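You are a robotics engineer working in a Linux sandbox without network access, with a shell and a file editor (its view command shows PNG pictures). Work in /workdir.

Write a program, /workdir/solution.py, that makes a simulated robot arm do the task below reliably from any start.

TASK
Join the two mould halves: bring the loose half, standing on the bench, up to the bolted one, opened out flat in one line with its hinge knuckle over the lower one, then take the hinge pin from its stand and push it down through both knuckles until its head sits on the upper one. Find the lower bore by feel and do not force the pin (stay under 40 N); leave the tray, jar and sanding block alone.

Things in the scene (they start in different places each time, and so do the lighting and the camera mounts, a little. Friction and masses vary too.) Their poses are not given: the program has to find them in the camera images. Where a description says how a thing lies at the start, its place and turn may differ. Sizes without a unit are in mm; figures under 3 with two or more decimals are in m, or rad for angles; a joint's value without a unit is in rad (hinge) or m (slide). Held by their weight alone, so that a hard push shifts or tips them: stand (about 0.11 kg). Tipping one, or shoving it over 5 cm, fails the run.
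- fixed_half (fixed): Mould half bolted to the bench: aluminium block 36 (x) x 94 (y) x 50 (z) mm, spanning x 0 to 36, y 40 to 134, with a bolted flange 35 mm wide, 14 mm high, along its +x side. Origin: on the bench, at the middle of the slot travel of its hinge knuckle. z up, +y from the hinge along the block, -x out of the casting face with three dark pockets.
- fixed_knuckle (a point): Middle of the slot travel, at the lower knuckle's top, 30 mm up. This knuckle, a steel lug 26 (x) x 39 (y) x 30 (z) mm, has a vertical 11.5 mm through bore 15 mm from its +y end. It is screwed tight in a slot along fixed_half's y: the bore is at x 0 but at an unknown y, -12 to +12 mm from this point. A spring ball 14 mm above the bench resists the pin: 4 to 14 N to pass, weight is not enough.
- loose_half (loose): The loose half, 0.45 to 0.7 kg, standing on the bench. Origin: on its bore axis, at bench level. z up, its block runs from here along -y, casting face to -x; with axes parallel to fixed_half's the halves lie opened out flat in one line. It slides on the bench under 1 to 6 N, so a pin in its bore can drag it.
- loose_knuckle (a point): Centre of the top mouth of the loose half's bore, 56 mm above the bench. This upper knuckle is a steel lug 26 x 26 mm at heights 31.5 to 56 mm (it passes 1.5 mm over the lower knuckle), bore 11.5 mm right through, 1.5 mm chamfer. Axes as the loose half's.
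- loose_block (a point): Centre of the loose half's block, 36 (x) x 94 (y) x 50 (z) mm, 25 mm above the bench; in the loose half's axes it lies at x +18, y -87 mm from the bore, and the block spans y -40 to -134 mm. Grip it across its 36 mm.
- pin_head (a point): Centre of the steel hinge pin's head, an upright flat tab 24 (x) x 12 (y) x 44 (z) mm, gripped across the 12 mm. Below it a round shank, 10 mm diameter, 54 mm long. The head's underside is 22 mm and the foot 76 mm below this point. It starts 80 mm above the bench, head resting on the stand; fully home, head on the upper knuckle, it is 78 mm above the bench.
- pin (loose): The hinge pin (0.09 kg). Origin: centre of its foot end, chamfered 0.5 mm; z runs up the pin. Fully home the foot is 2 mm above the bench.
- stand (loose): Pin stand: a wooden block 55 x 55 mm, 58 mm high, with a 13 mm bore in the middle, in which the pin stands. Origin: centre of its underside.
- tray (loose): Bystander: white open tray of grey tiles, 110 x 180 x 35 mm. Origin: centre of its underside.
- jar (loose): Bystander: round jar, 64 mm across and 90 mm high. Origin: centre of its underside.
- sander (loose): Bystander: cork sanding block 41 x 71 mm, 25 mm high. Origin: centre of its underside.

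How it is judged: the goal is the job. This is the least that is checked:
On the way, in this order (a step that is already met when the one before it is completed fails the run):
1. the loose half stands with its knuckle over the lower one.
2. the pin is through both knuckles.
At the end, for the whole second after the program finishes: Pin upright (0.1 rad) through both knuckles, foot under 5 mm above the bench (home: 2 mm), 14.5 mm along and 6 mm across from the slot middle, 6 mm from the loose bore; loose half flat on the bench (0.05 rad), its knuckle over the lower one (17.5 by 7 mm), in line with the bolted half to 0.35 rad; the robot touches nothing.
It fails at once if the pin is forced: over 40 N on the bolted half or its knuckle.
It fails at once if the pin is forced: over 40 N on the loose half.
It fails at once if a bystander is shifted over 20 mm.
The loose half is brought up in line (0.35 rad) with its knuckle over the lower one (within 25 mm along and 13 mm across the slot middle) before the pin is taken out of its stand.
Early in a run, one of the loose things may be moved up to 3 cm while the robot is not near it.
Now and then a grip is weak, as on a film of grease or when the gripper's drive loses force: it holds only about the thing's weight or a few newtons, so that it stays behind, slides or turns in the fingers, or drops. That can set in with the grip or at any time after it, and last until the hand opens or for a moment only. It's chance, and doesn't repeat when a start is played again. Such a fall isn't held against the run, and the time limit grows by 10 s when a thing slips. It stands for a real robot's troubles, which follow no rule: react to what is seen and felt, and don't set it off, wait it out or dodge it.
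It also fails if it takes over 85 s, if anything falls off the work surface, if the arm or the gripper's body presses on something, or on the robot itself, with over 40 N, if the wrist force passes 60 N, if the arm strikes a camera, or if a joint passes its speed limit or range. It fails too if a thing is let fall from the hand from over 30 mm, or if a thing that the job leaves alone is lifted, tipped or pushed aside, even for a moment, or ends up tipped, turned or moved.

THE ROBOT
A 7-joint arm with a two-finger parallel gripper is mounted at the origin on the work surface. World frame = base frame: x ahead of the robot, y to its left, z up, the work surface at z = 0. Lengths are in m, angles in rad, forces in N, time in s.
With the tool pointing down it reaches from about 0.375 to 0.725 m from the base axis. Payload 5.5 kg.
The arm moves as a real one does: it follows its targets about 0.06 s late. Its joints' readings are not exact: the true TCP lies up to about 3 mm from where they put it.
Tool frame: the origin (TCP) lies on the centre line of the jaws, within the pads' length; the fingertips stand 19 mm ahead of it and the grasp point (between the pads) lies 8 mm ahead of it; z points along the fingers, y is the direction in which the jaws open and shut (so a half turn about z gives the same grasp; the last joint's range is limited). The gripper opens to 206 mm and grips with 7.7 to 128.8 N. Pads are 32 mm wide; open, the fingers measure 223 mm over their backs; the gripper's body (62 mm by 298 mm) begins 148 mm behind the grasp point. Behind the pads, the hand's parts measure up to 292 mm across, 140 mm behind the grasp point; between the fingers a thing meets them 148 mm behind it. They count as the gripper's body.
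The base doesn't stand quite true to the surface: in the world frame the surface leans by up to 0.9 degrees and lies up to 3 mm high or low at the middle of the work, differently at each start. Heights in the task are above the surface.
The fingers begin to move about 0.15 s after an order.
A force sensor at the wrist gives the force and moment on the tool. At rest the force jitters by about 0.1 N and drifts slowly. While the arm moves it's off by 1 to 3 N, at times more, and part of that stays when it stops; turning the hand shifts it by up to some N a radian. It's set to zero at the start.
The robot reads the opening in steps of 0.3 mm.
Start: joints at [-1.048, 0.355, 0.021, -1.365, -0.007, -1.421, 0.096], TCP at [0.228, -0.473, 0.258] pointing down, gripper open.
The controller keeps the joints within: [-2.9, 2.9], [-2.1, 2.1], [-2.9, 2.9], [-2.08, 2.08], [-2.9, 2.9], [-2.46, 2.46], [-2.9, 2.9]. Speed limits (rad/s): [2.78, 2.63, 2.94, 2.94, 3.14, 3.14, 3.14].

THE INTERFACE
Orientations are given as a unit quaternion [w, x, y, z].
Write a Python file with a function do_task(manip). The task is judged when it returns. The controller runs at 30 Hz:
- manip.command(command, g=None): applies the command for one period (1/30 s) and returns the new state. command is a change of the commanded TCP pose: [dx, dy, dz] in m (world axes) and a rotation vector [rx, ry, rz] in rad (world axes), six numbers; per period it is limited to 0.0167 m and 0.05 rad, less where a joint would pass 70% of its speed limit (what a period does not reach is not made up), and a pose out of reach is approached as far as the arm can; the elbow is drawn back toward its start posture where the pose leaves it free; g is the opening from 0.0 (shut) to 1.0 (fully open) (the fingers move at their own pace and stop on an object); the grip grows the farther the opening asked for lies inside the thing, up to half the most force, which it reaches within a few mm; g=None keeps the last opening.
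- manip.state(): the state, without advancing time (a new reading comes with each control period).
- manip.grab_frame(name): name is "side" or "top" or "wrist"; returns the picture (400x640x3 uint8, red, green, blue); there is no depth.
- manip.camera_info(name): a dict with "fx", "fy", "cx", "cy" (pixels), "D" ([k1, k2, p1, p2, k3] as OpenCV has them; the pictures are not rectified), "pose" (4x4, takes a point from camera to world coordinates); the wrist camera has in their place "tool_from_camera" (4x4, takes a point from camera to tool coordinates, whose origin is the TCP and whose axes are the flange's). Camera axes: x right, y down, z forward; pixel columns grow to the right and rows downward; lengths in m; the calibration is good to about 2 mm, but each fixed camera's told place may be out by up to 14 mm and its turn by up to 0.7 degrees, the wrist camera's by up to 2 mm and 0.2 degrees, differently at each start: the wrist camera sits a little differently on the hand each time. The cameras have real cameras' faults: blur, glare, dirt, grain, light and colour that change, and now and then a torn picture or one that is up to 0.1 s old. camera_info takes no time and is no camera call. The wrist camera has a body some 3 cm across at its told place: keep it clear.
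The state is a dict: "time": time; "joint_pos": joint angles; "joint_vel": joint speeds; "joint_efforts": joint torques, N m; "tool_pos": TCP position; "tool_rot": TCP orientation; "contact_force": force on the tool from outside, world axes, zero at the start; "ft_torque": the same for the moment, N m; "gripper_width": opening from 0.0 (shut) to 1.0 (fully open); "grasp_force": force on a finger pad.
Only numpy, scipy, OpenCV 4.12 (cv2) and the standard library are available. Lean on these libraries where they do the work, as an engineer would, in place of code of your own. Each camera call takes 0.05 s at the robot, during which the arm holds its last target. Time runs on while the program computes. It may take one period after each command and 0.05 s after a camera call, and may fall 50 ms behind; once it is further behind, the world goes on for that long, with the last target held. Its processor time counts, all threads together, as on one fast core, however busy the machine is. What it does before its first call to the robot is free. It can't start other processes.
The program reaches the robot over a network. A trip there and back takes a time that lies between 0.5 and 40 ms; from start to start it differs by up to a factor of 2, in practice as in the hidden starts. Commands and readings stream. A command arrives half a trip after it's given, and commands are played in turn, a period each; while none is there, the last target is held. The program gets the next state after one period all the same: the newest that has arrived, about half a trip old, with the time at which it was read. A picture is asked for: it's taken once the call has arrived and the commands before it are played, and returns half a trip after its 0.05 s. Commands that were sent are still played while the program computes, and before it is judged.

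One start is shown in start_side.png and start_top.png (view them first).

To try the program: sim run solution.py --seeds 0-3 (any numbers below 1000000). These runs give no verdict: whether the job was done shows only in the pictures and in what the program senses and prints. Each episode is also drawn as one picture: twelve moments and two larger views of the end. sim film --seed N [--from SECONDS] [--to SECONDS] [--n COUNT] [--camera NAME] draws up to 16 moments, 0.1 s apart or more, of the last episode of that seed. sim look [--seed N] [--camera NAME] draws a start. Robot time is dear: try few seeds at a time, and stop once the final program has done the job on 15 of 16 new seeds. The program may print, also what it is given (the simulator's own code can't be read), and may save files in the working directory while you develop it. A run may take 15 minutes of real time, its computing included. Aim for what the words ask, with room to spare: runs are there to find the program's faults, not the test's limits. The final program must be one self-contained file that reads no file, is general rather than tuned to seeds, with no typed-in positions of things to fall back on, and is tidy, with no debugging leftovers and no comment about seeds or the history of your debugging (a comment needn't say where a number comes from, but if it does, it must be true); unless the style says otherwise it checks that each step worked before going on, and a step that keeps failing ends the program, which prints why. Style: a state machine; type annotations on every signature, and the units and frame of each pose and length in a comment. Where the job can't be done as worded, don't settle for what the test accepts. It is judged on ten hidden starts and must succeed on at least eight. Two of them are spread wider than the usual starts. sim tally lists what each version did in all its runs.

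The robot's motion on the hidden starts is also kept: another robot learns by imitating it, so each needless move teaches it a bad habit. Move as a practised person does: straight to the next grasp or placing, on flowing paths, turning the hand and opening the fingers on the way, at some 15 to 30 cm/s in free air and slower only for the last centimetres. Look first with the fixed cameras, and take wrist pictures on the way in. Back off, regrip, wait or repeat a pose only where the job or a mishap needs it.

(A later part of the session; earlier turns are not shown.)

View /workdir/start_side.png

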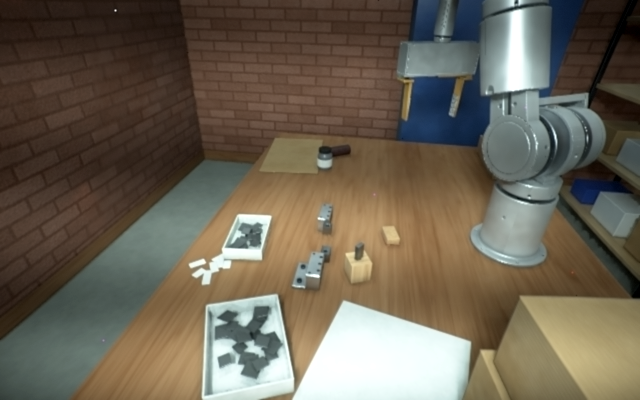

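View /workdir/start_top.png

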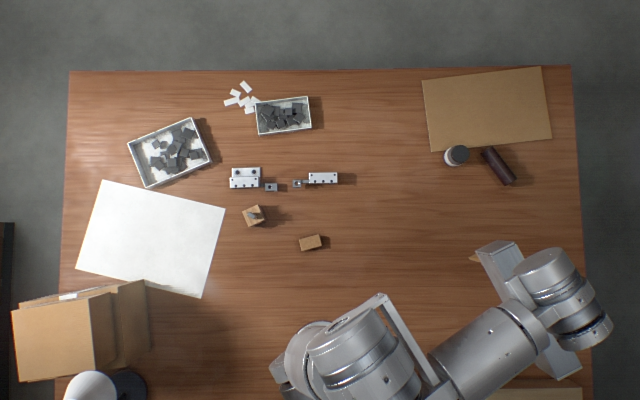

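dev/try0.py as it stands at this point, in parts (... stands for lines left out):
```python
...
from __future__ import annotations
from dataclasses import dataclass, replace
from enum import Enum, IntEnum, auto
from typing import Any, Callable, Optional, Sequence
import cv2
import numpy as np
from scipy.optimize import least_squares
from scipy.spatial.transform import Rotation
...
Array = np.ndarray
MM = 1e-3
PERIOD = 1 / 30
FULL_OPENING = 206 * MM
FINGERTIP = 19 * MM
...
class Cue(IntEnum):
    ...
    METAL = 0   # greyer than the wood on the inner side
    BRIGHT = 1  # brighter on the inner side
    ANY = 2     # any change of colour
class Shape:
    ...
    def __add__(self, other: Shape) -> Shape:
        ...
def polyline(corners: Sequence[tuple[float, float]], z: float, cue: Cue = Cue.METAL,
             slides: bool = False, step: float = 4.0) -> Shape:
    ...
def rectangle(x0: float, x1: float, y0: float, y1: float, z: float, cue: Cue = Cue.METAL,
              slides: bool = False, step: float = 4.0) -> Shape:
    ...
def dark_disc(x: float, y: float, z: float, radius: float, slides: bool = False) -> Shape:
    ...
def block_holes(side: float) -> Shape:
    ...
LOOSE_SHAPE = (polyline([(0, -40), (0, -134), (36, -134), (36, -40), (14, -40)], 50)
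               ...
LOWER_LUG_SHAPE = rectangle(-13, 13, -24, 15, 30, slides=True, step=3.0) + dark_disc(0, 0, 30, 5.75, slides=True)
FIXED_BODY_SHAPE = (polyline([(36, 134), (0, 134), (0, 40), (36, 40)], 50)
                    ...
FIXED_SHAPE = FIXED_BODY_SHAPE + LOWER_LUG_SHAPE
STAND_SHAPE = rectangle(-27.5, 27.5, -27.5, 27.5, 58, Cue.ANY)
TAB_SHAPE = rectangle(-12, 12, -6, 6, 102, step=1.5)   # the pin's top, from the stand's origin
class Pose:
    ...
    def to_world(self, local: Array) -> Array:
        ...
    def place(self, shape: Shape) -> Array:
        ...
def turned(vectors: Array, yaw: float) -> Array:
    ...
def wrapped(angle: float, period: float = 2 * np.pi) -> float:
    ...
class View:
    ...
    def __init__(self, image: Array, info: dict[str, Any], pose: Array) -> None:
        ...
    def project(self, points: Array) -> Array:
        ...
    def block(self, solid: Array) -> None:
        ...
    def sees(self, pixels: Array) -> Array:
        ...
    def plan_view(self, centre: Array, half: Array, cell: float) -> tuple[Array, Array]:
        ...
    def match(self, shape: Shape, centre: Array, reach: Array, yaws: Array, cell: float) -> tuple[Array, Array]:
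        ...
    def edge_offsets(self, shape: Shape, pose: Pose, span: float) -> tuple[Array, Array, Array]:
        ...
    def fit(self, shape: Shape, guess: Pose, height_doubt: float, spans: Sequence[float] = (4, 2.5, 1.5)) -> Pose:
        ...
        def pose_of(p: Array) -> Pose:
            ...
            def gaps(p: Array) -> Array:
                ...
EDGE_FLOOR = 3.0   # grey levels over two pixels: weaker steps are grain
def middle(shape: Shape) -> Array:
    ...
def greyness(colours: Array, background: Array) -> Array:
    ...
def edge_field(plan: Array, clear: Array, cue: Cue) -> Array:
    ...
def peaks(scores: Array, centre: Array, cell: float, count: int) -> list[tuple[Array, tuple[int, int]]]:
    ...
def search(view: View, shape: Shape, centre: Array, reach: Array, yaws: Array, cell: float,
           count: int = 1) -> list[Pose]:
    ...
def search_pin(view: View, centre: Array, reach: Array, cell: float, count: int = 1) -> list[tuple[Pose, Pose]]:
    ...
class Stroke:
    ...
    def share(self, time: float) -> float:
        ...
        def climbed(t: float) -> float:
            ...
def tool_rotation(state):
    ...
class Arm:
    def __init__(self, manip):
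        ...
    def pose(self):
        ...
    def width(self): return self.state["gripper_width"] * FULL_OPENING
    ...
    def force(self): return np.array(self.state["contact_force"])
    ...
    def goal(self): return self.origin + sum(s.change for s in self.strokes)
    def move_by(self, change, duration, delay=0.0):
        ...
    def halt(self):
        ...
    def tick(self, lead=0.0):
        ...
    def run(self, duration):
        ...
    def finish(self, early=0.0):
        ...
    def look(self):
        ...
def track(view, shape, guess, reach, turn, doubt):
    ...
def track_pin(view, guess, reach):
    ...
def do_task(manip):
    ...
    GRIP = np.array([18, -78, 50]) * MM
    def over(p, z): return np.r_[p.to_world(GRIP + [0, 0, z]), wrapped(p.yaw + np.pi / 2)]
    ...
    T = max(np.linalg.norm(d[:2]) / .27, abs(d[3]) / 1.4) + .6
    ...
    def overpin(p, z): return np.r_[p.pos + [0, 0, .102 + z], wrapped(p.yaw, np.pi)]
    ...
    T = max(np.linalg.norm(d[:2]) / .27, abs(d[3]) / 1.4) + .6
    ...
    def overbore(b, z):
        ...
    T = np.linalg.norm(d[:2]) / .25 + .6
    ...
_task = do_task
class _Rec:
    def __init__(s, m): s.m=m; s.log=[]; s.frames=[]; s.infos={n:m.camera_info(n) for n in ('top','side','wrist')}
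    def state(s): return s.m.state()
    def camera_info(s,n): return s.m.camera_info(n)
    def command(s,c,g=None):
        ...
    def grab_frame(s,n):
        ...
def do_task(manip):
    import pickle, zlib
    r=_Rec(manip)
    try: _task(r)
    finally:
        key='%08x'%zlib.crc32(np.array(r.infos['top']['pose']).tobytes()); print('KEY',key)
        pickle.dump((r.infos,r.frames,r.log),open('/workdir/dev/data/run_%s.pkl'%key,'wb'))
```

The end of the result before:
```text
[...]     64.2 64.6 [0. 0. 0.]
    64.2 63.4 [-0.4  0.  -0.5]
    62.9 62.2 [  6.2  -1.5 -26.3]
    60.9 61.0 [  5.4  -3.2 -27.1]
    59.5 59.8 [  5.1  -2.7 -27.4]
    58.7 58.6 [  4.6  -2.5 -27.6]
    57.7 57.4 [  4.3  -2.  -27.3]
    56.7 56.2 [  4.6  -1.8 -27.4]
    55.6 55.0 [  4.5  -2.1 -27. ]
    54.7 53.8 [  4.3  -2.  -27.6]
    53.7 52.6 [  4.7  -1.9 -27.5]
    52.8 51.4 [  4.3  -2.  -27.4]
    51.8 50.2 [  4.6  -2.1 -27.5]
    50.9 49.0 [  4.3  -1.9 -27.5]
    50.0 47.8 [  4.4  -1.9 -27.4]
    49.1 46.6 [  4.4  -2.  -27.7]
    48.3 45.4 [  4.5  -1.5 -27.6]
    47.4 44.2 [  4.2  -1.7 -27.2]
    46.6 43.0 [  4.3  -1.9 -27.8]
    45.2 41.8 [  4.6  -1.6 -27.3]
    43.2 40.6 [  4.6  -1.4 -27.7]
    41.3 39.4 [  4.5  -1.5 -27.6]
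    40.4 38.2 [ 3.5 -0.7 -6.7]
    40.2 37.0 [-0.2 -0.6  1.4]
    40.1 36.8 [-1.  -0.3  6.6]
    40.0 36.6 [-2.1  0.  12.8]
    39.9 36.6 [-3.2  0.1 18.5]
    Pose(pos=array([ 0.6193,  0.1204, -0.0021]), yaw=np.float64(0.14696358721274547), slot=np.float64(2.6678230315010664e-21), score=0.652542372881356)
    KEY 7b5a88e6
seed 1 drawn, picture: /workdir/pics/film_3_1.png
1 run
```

```bash
cd /workdir/dev; cat > show.py <<'E'
import pickle,sys,cv2,numpy as np
np.set_printoptions(precision=1,suppress=True,linewidth=200)
infos,fr,log=pickle.load(open('data/run_%s.pkl'%sys.argv[1],'rb'))
if len(sys.argv)>2:
    a,b,k=float(sys.argv[2]),float(sys.argv[3]),int(sys.argv[4])
    cmd=np.cumsum([l[0][:3] for l in log],0)+log[0][2]['tool_pos']
    for i,(c,g,s) in enumerate(log):
        if a<=s['time']<=b and i%k==0: print('%.2f'%s['time'],s['tool_pos']*1e3,(s['tool_pos']-cmd[i])*1e3,s['contact_force'],(s['ft_torque']*100).round(0),'%.1f %.1f %.0f'%(g*206,s['gripper_width']*206,s['grasp_force']))
else:
    w=[cv2.putText(cv2.resize(f[1][:300,120:480,::-1],None,fx=4/3,fy=4/3,interpolation=cv2.INTER_CUBIC),'%d %.2f'%(i,f[3]['time']),(5,20),0,.7,(255,0,0),2) for i,f in enumerate(fr) if f[0]=='wrist']
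    while len(w)%4: w.append(w[0]*0)
    cv2.imwrite('m0.png',np.vstack([np.hstack(w[i:i+4]) for i in range(0,len(w),4)]))
E
python3 show.py 7b5a88e6; python3 show.py 7b5a88e6 3 21 3
```

View /workdir/dev/m0.png

```text
3.07 [605.  -37.8 161.8] [-16.4 -18.2   7.6] [-3.3  7.  -0.4] [ 2. -0.  9.] 56.0 55.9 0
3.17 [621.7 -18.5 156.2] [-15.4 -17.    9.5] [-2.6  8.   0.3] [ 9. -5.  9.] 56.0 55.9 0
3.37 [640.8   5.1 146. ] [-4.5 -1.8  7.1] [-5.   6.9  0.6] [ 2. 13.  8.] 56.0 55.9 0
3.47 [643.5   8.1 141. ] [-4.9  2.6  9.8] [-3.   7.8  0.9] [ 9. -5.  9.] 56.0 55.9 0
3.57 [646.9   8.5 133.3] [-4.3  8.9 11.7] [-4.3  8.9 -0.4] [24.  0.  8.] 56.0 55.9 0
3.67 [650.9  -0.6 123.1] [-3.   5.8 11.6] [-4.   7.4 -0.4] [ 3. -2.  8.] 56.0 55.9 0
3.77 [653.1 -10.3 111.7] [-2.2 -0.6  9. ] [-3.3  6.  -0.7] [-14.  -1.   8.] 56.0 55.9 0
3.96 [656.5 -13.3  96.8] [ 1.  -3.   1.7] [-3.4  6.7 -2.1] [-4. -7.  7.] 56.0 55.9 0
4.06 [657.4 -10.9  96.3] [ 1.9 -0.4  3.3] [-3.   7.5  0.3] [ 3. -3.  9.] 56.0 55.9 0
4.16 [657.7  -9.5  95.2] [2.6 1.5 6.8] [-3.8  7.5  0.7] [8. 3. 8.] 56.0 55.9 0
4.26 [657.7 -11.2  91.1] [ 2.7  0.1 11.2] [-3.5  6.1  1.3] [-2.  2.  8.] 56.0 55.9 0
4.36 [656.9 -12.2  82. ] [ 2.  -0.8 12.6] [-2.8  6.5  1.7] [-2.  1.  7.] 56.0 55.9 0
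4.46 [655.2 -11.9  69.6] [ 0.2 -0.6  9.7] [-3.8  6.9  0.1] [1. 2. 8.] 56.0 55.9 0
4.56 [653.7 -11.6  58.4] [-1.3 -0.3  4.5] [-3.4  7.  -0.5] [2. 2. 8.] 56.0 55.9 0
4.66 [653.3 -11.6  51.9] [-1.6 -0.2  0.2] [-3.2  6.6 -1.1] [ 1. -1.  7.] 56.0 55.9 0
4.76 [652.7 -11.6  49.8] [-2.3 -0.3 -1.7] [-3.1  6.7 -0.3] [ 0. -2.  8.] 34.5 55.9 0
4.86 [652.  -11.6  50.1] [-2.9 -0.2 -1.5] [-3.9  7.2 -0. ] [1. 4. 7.] 34.5 55.9 0
4.96 [653.6 -11.7  51.6] [-1.3 -0.3  0.1] [-3.9  6.5  0.1] [ 1. -3.  7.] 34.5 51.9 0
5.06 [655.1 -11.8  52.6] [ 0.1 -0.4  1. ] [-1.9  7.3  0.5] [  6. -49.  10.] 34.5 37.2 1
5.16 [655.4 -11.8  52.6] [ 0.4 -0.5  1. ] [-7.9  7.7 14.2] [ 23. 157.   8.] 34.5 35.8 56
5.26 [655.3 -11.8  52.6] [ 0.4 -0.4  1. ] [-5.4  7.6  9.7] [16. 72.  7.] 34.5 35.8 56
5.36 [655.4 -11.8  52.6] [ 0.4 -0.4  1. ] [-5.6  7.5  9.5] [10. 80.  6.] 34.5 35.8 56
5.46 [655.3 -11.8  52.6] [ 0.4 -0.4  1. ] [-5.5  7.4  9.2] [11. 79.  7.] 34.5 35.8 56
5.65 [655.4 -11.8  52.6] [ 0.4 -0.5  0.6] [-6.2  6.  10.7] [-28.  98.   3.] 34.5 35.8 56
5.75 [655.3 -11.7  52.7] [ 0.4 -0.3 -1.6] [-3.8  6.9 -6.4] [-9.  5.  8.] 34.5 35.8 56
5.85 [656.3 -11.3  53.6] [ 1.3  0.1 -3.6] [-3.3  7.1 -7.2] [ 1. -7.  7.] 34.5 35.8 56
5.95 [656.2 -11.2  55.7] [ 1.3 -0.6 -2.8] [-4.4  6.9 -6.9] [-4.  7.  9.] 34.5 35.8 56
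6.05 [656.  -10.7  57.2] [ 1.3 -2.3 -1.4] [-3.4  6.5 -6.2] [-7. -0.  8.] 34.5 35.8 56
6.15 [655.4  -9.   57.5] [ 1.1 -4.9 -1.1] [-3.8  6.3 -6.8] [-12.   4.   7.] 34.5 35.8 56
6.25 [654.4  -4.8  57.5] [ 0.7 -7.4 -1.1] [-3.8  6.6 -6.2] [-13.   2.   8.] 34.5 35.8 56
6.35 [653.4   2.1  57.5] [ 0.6 -8.7 -1.1] [-4.   6.1 -7.2] [-10.   1.   7.] 34.5 35.8 56
6.45 [652.6  10.9  57.9] [ 0.6 -8.7 -0.7] [-3.3  6.6 -7.2] [-3.  2.  8.] 34.5 35.8 56
6.55 [651.9  20.2  58.8] [ 0.7 -7.5  0.3] [-3.8  7.8 -6.2] [3. 0. 8.] 34.5 35.8 56
6.65 [651.1  28.8  59.5] [ 0.5 -5.6  1.5] [-3.7  7.  -6.4] [7. 1. 7.] 34.5 35.8 56
6.75 [650.8  35.5  59.5] [ 0.6 -3.3  2.9] [-3.5  7.6 -6.4] [9. 4. 8.] 34.5 35.8 56
6.85 [651.1  39.7  59.1] [ 1.1 -1.3  3.9] [-3.7  7.9 -7. ] [11.  2.  8.] 34.5 35.8 56
6.95 [651.1  41.4  58.7] [ 1.2 -0.3  4.1] [-4.   7.6 -6.8] [8. 6. 7.] 34.5 35.8 56
7.05 [650.8  41.3  58. ] [ 0.9 -0.5  3.8] [-3.1  6.9 -6.7] [ 2. -1.  8.] 34.5 35.8 56
7.15 [649.8  40.6  56.2] [-0.1 -1.1  3. ] [-4.   7.2 -6.3] [-3.  6.  8.] 34.5 35.8 56
7.25 [649.2  40.4  54. ] [-0.7 -1.3  1.8] [-3.9  6.7 -6.8] [-3.  2.  8.] 34.5 35.8 56
7.35 [648.9  40.5  52.6] [-1.  -1.2  1. ] [-11.1  10.7  47.8] [119. 210.   3.] 34.5 35.8 56
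7.45 [649.   40.5  52.6] [-0.9 -1.2  1.1] [-7.2  8.1 23.2] [40. 99.  4.] 34.5 35.8 56
7.55 [649.   40.5  52.6] [-0.9 -1.2  1.1] [-6.8  7.4 17. ] [18. 86.  4.] 34.5 35.8 56
7.74 [649.   40.5  52.6] [-0.9 -1.2  1.1] [-8.7  6.7 19.2] [ -1. 147.   4.] 56.0 35.8 56
7.84 [649.   40.5  52.6] [-0.9 -1.2  1.1] [-6.5  7.  12.2] [15. 76.  6.] 56.0 36.1 11
7.94 [648.8  40.7  51.9] [-1.1 -1.   0.3] [-3.5  6.7  0.2] [-0.  1.  7.] 56.0 51.1 0
8.04 [648.7  40.9  51.4] [-1.2 -0.8 -0.7] [-3.8  6.6 -0. ] [1. 2. 8.] 56.0 55.4 0
8.14 [649.7  41.2  51.9] [-0.2 -0.5 -3.7] [-3.7  6.9  0.3] [0. 3. 8.] 56.0 55.9 0
8.24 [651.1  41.7  53.5] [  1.2   0.  -10.7] [-2.7  7.3 -0.9] [  2. -14.   8.] 56.0 55.9 0
8.44 [651.5  41.1  72.5] [  2.9  -1.4 -17.7] [-0.8  7.5  0.5] [  6. -36.   7.] 56.0 55.9 0
8.54 [647.5  41.4  86.3] [  2.7  -3.4 -23.4] [-5.   7.  -2.4] [-8. 14.  9.] 56.0 55.9 0
8.64 [645.3  44.7 107.7] [  7.5  -4.4 -21.1] [-3.1  6.9  0.1] [-2. -8.  9.] 56.0 55.9 0
8.74 [640.7  49.  128.8] [ 13.   -6.3 -15.7] [-2.1  5.9  0.2] [-4. -9. 10.] 56.0 55.9 0
8.94 [621.9  62.8 159.3] [15.1 -5.2  0.4] [-5.9  9.2  2.7] [23. 32.  8.] 36.0 55.9 0
9.04 [612.8  68.  161.6] [18.9 -7.9  0.5] [ 1.1  5.6 -0.7] [-10. -29.   9.] 36.0 45.7 0
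9.14 [595.6  76.6 162.4] [14.6 -7.2  1.1] [-2.2  8.   0.7] [ 5.  6. 10.] 36.0 37.2 0
9.24 [581.4  83.  162.6] [13.2 -8.7  1.3] [-0.6  6.7  0.8] [-4.  3. 10.] 36.0 36.1 0
9.34 [568.3  91.2 162.4] [13.1 -8.3  1.1] [-1.   5.9 -0. ] [1. 0. 9.] 36.0 36.1 0
9.44 [555.6  99.7 162.4] [13.2 -7.7  1.1] [-0.4  6.8  0.9] [ 2. -1. 10.] 36.0 36.1 0
9.54 [542.7 107.7 162.4] [13.3 -7.6  1.1] [0.6 6.4 0.3] [1. 0. 9.] 36.0 36.1 0
9.64 [529.8 115.5 162.4] [13.3 -7.7  1.1] [ 0.5  5.  -0.4] [ 0. -1.  8.] 36.0 36.1 0
9.74 [516.9 123.5 162.4] [13.3 -7.7  1.1] [1.9 4.7 0.7] [ 1. -1.  9.] 36.0 36.1 0
9.84 [504.  131.4 162.4] [13.3 -7.6  1.1] [1.7 3.9 1.2] [ 0. -1.  8.] 36.0 36.1 0
9.94 [491.1 139.3 162.5] [13.3 -7.6  1.1] [ 1.6  3.9 -0.6] [ 1. -1.  6.] 36.0 36.1 0
10.04 [478.2 147.2 162.5] [12.6 -7.1  1.2] [2.8 3.1 0.5] [ 0. -0.  5.] 36.0 36.1 0
10.14 [465.8 154.7 162.5] [12.8 -7.3  1.2] [2.2 2.2 0.8] [2. 3. 5.] 36.0 36.1 0
10.33 [449.8 164.4 162.5] [ 3.8 -1.9  1.5] [ 2.5  0.8 -0.2] [-10.  -4.   7.] 36.0 36.1 0
10.43 [447.1 167.5 162.5] [ 3.2 -0.3  3.4] [1.5 2.1 1.3] [-1.  0.  3.] 36.0 36.1 0
10.53 [444.8 168.4 160.9] [ 2.  -0.5  6.1] [1.8 0.  0.4] [-21.  -2.   2.] 36.0 36.1 0
10.63 [443.1 170.3 156.3] [1.3 0.4 7.5] [1.7 1.9 0. ] [ 0. -0.  4.] 36.0 36.1 0
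10.73 [441.3 171.7 149.4] [0.3 1.  6.6] [ 1.2  2.4 -0.2] [ 3. -1.  5.] 36.0 36.1 0
10.83 [439.9 172.  143.2] [-0.7  0.9  4.6] [ 0.7  3.1 -0.4] [2. 1. 5.] 36.0 36.1 0
10.93 [439.7 171.2 139.2] [-0.8  0.   2.5] [ 1.3  2.2 -0.2] [-2.  2.  5.] 36.0 36.1 0
11.12 [440.7 170.8 137. ] [ 0.1 -0.3  0.9] [ 1.6  2.6 -0.2] [1. 1. 5.] 36.0 36.1 0
11.22 [441.3 170.5 136.9] [-0.6 -0.1  2.9] [1.2 2.2 0.4] [-3.  2.  5.] 36.0 36.1 0
11.32 [443.3 171.1 135.7] [-0.5  1.3  7.8] [1.2 2.9 0.9] [1. 4. 4.] 36.0 36.1 0
11.43 [446.  171.1 131. ] [ 1.4  1.7 12.6] [1.9 2.6 0.8] [ 2. -2.  4.] 36.0 36.1 0
11.53 [446.8 169.6 120.7] [ 2.3  0.2 12.8] [2.1 1.5 0.1] [-1. -6.  4.] 36.0 36.1 0
11.62 [444.9 167.8 108. ] [ 0.4 -1.6  8.7] [ 1.2  1.7 -0.7] [-2. -1.  4.] 36.0 36.1 0
11.72 [443.1 167.   97.9] [-1.5 -2.4  3.2] [ 1.   1.5 -0.9] [-2.  2.  6.] 36.0 36.1 0
11.82 [443.  167.6  93.2] [-1.5 -1.8 -0.3] [ 1.5  2.2 -0.9] [-1. -0.  4.] 36.0 36.1 0
11.93 [443.8 169.   92.4] [-0.8 -0.5 -1. ] [1.7 2.3 0.3] [ 1. -3.  4.] 36.0 36.1 0
12.12 [444.3 169.4  92.1] [-0.3 -0.  -1.4] [ 1.7  2.3 -0. ] [ 0. -3.  4.] 8.0 36.1 0
12.22 [444.3 169.1  92.6] [-0.2 -0.3 -0.8] [1.8 2.3 0.3] [-1. -0.  5.] 8.0 36.1 0
12.32 [444.4 168.9  93.3] [-0.1 -0.5 -0.2] [1.2 1.9 0.1] [-5.  3.  4.] 8.0 31.8 0
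12.42 [444.6 169.3  93.6] [ 0.1 -0.1  0.2] [1.5 2.  0. ] [ 0. -2.  5.] 8.0 13.1 0
12.52 [444.6 169.3  93.8] [ 0.1 -0.2  0.3] [ 1.3  2.4 -0.5] [-0. -1.  5.] 8.0 11.8 64
12.62 [444.7 169.1  93.8] [ 0.1 -0.3  0.3] [ 1.6  2.3 -0.5] [-1. -1.  4.] 8.0 11.8 64
12.72 [444.7 169.   93.8] [ 0.1 -0.4  0.4] [ 1.3  2.4 -0.6] [-1. -1.  4.] 8.0 11.8 64
12.82 [444.7 169.1  93.8] [ 0.1 -0.4  0.4] [ 1.5  2.4 -0.7] [-1. -1.  5.] 8.0 11.8 64
13.02 [444.6 169.2  93.8] [ 0.1 -0.3 -0.2] [ 1.3  2.3 -0.8] [3. 1. 5.] 8.0 11.8 64
13.12 [445.2 169.   94.3] [ 0.6 -0.4 -3.7] [ 1.5  2.5 -1. ] [-2.  1.  5.] 8.0 11.8 64
13.22 [444.7 168.8  96.7] [  0.2  -0.6 -10.4] [ 3.2  2.3 -1.6] [  5. -12.   5.] 8.0 11.8 64
13.32 [441.3 167.3 104.8] [ -3.3  -2.1 -15.9] [ 1.3  2.8 -2.8] [-2.  5.  5.] 8.0 11.8 64
13.42 [442.7 167.9 119.8] [ -1.8  -1.5 -16.4] [ 1.3  1.8 -1.8] [ 1. -2.  5.] 8.0 11.8 64
13.52 [444.7 168.8 136.7] [  0.1  -0.6 -13. ] [ 1.5  2.2 -0.6] [-4.  4.  5.] 8.0 11.8 64
13.62 [445.7 169.4 151.5] [ 1.1  0.  -7.4] [1.2 2.  0.1] [1. 1. 4.] 8.0 11.8 64
13.72 [446.2 169.7 161.1] [-0.1  0.9 -1.7] [0.8 2.2 0.2] [1. 2. 4.] 8.0 11.8 64
13.82 [447.1 169.3 164.8] [-5.3  2.2  1.4] [ 1.   2.2 -1.4] [ 2. 13.  5.] 8.0 11.8 64
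13.92 [451.8 167.4 166.3] [-12.5   4.    2.8] [-0.4  2.8 -0.1] [ 4. 20.  5.] 8.0 11.8 64
14.02 [463.3 163.5 165.9] [-19.    5.5   2.4] [-0.1  2.  -1.5] [ 4. 20.  4.] 8.0 11.8 64
14.12 [481.6 157.8 165.2] [-22.8   6.5   1.8] [ 0.9  2.5 -1.3] [ 4. 12.  4.] 8.0 11.8 64
14.22 [504.6 150.6 165. ] [-23.7   6.6   1.6] [ 0.6  1.8 -0.2] [2. 5. 5.] 8.0 11.8 64
14.32 [529.4 142.8 165. ] [-22.8   6.    1.5] [ 1.4  2.7 -0.5] [-0. -1.  5.] 8.0 11.8 64
14.42 [553.9 135.  164.9] [-21.4   5.2   1.5] [ 1.1  2.2 -1.5] [-1. -2.  5.] 8.0 11.8 64
14.52 [577.2 127.6 164.8] [-17.5   3.8   1.4] [ 1.3  2.9 -0.9] [-3. -6.  5.] 8.0 11.8 64
14.62 [597.8 121.5 164.8] [-14.2   2.8   1.3] [ 2.8  2.5 -0.8] [ -4. -15.   4.] 8.0 11.8 64
14.82 [618.7 115.9 164.1] [-0.2 -0.7  1.3] [ 2.3  3.1 -0.9] [ 12. -11.   5.] 8.0 11.8 64
14.92 [617.6 114.4 163.2] [-2.3 -2.   4.1] [ 1.   1.8 -0.7] [-9.  5.  4.] 8.0 11.8 64
15.02 [618.4 116.  161.2] [-1.9 -0.7  8.8] [0.4 1.5 0.1] [-2. 11.  4.] 8.0 11.8 64
15.12 [621.4 117.7 155.9] [ 0.9  0.8 10.3] [2.  2.6 0.2] [  2. -13.   4.] 8.0 11.8 64
15.22 [620.2 117.4 147.2] [-0.5  0.4  5.2] [ 1.   2.4 -2.1] [-1. -1.  5.] 8.0 11.8 64
15.32 [618.5 116.7 141.3] [-2.2 -0.3 -0.1] [ 0.3  3.4 18.3] [26. 30.  5.] 8.0 11.8 64
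15.42 [619.1 116.5 140.8] [-1.6 -0.5 -0.5] [-1.6  3.8 23.3] [ 65. 136.   4.] 8.0 11.8 64
15.61 [619.6 116.6 140.6] [-1.1 -0.4 -0.4] [-3.2  3.6 26.6] [ 48. 195.   5.] 8.0 11.8 64
15.71 [619.8 116.6 140.5] [-0.7 -1.2  0.8] [-4.1  3.8 27. ] [ 60. 199.   4.] 8.0 11.8 64
15.81 [620.7 117.1 139.3] [ 0.5 -1.8  0.7] [ 2.4  0.9 -1.2] [-55. -22.   4.] 8.0 11.8 64
15.91 [619.4 118.  137.3] [-0.7 -1.1 -0.1] [ 1.8  1.3 -0.9] [-47. -17.   5.] 8.0 11.8 64
16.01 [619.  118.7 135.9] [-1.1 -0.4 -0.3] [ 1.7  0.8 -0.6] [-46. -14.   5.] 8.0 11.8 64
16.11 [619.5 118.8 135. ] [-0.7 -0.3  0. ] [ 1.2  1.  -0.7] [-28.  -2.   4.] 8.0 11.8 64
16.21 [619.8 118.7 134.1] [-0.4 -0.4  0.3] [ 1.1  1.6 -0.8] [-21.   7.   5.] 8.0 11.8 64
16.31 [619.9 118.6 133. ] [-0.3 -0.4  0.4] [ 1.3  2.  -0.7] [-19.   6.   4.] 8.0 11.8 64
16.41 [619.9 118.6 132. ] [-0.2 -0.5  0.6] [ 1.1  1.6 -0.6] [-23.   9.   4.] 8.0 11.8 64
16.51 [620.  118.6 131. ] [-0.1 -0.4  0.8] [ 1.   1.5 -0.9] [-20.   7.   5.] 8.0 11.8 64
16.61 [620.1 118.7 130. ] [-0.  -0.4  1.1] [ 1.2  1.8 -0.7] [-20.   8.   5.] 8.0 11.8 64
16.71 [620.2 118.7 129.1] [ 0.1 -0.3  1.3] [ 1.2  1.9 -0.8] [-18.   9.   4.] 8.0 11.8 64
16.81 [620.3 118.8 128.2] [ 0.2 -0.3  1.6] [ 1.1  2.1 -0.7] [-17.  10.   5.] 8.0 11.8 64
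16.91 [620.4 118.8 127.3] [ 0.2 -0.3  1.9] [ 1.2  1.8 -0.9] [-16.  12.   5.] 8.0 11.8 64
17.01 [620.5 118.8 126.4] [ 0.3 -0.3  2.2] [ 1.1  1.8 -0.7] [-13.  12.   4.] 8.0 11.8 64
17.11 [620.6 118.8 125.5] [ 0.5 -0.2  2.5] [ 1.   1.9 -0.6] [-12.  13.   4.] 8.0 11.8 64
17.21 [620.7 118.8 124.6] [ 0.6 -0.2  2.9] [ 0.9  2.4 -0.8] [-12.  13.   5.] 8.0 11.8 64
17.31 [620.8 118.9 123.8] [ 0.7 -0.2  3.2] [ 1.3  2.1 -0.9] [-10.  14.   4.] 8.0 11.8 64
17.41 [620.9 118.9 123. ] [ 0.8 -0.2  3.6] [ 0.9  1.9 -0.8] [-11.  14.   5.] 8.0 11.8 64
17.51 [620.9 118.9 121.5] [ 0.8 -0.2  3.3] [ 1.5  2.2 -1. ] [-4.  5.  5.] 8.0 11.8 64
17.61 [620.7 118.9 119.5] [ 0.6 -0.2  2.5] [ 1.1  2.5 -0.8] [-1.  0.  4.] 8.0 11.8 64
17.71 [620.4 118.8 117.7] [ 0.3 -0.2  1.9] [ 1.6  2.7 -1.3] [-1.  0.  4.] 8.0 11.8 64
17.81 [620.7 118.7 116.7] [ 0.5 -0.4  2.2] [-1.4  3.7 22.3] [ 57. 119.   5.] 8.0 11.8 64
17.91 [620.9 118.7 116.5] [ 0.8 -0.4  3.1] [-4.3  3.5 33.3] [ 48. 233.   7.] 8.0 11.8 64
18.01 [621.2 118.6 116.2] [ 1.1 -0.4  3.3] [-7.2  4.1 49.5] [ 77. 337.   7.] 8.0 11.8 64
18.11 [621.3 118.6 116.1] [ 1.2 -0.5  3.1] [-7.8  4.2 53.4] [ 79. 364.   7.] 8.0 11.8 64
18.21 [621.4 118.6 116. ] [ 1.3 -0.5  3.1] [-8.3  3.2 53.9] [ 43. 372.   8.] 8.0 11.8 64
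18.40 [621.5 118.5 115.9] [ 1.4 -0.6  2.9] [-8.7  3.5 58.1] [ 66. 408.   9.] 36.0 11.8 64
18.50 [621.6 118.4 115.9] [ 1.4 -0.6  2.9] [-8.3  3.1 56.4] [ 56. 373.   8.] 36.0 11.8 64
18.60 [621.9 118.8 114.7] [ 1.8 -0.2  1.7] [ 1.   2.5 -1.6] [1. 3. 6.] 36.0 22.2 0
18.70 [620.3 118.9 113.3] [ 0.2 -0.2  0.1] [ 1.6  2.3 -0. ] [-0.  1.  4.] 36.0 34.2 0
18.80 [620.1 118.7 113.1] [ 0.  -0.3 -3.2] [ 1.6  2.1 -0.2] [-0. -1.  4.] 36.0 35.8 0
18.90 [619.7 118.5 113.2] [ -0.4  -0.6 -11.5] [ 2.6  2.2 -0.4] [  2. -12.   3.] 36.0 35.8 0
19.00 [616.2 117.8 118.2] [ -4.   -1.3 -19.7] [ 0.4  2.4 -3.1] [-1.  7.  5.] 36.0 36.1 0
19.10 [617.6 118.1 133.4] [ -2.6  -1.  -19.3] [ 1.3  2.7 -1.1] [-0.  0.  5.] 36.0 36.1 0
19.20 [620.6 118.8 151.4] [  0.5  -0.2 -13.2] [1.2 1.9 1. ] [ 1. -3.  5.] 36.0 36.1 0
19.30 [622.  119.1 165.3] [ 1.8  0.1 -6. ] [1.6 2.  0.9] [ 0. -2.  5.] 36.0 36.1 0
19.40 [622.  119.2 172.4] [ 1.9  0.1 -0.5] [2.  1.9 1.2] [ 1. -2.  5.] 36.0 36.1 0
```

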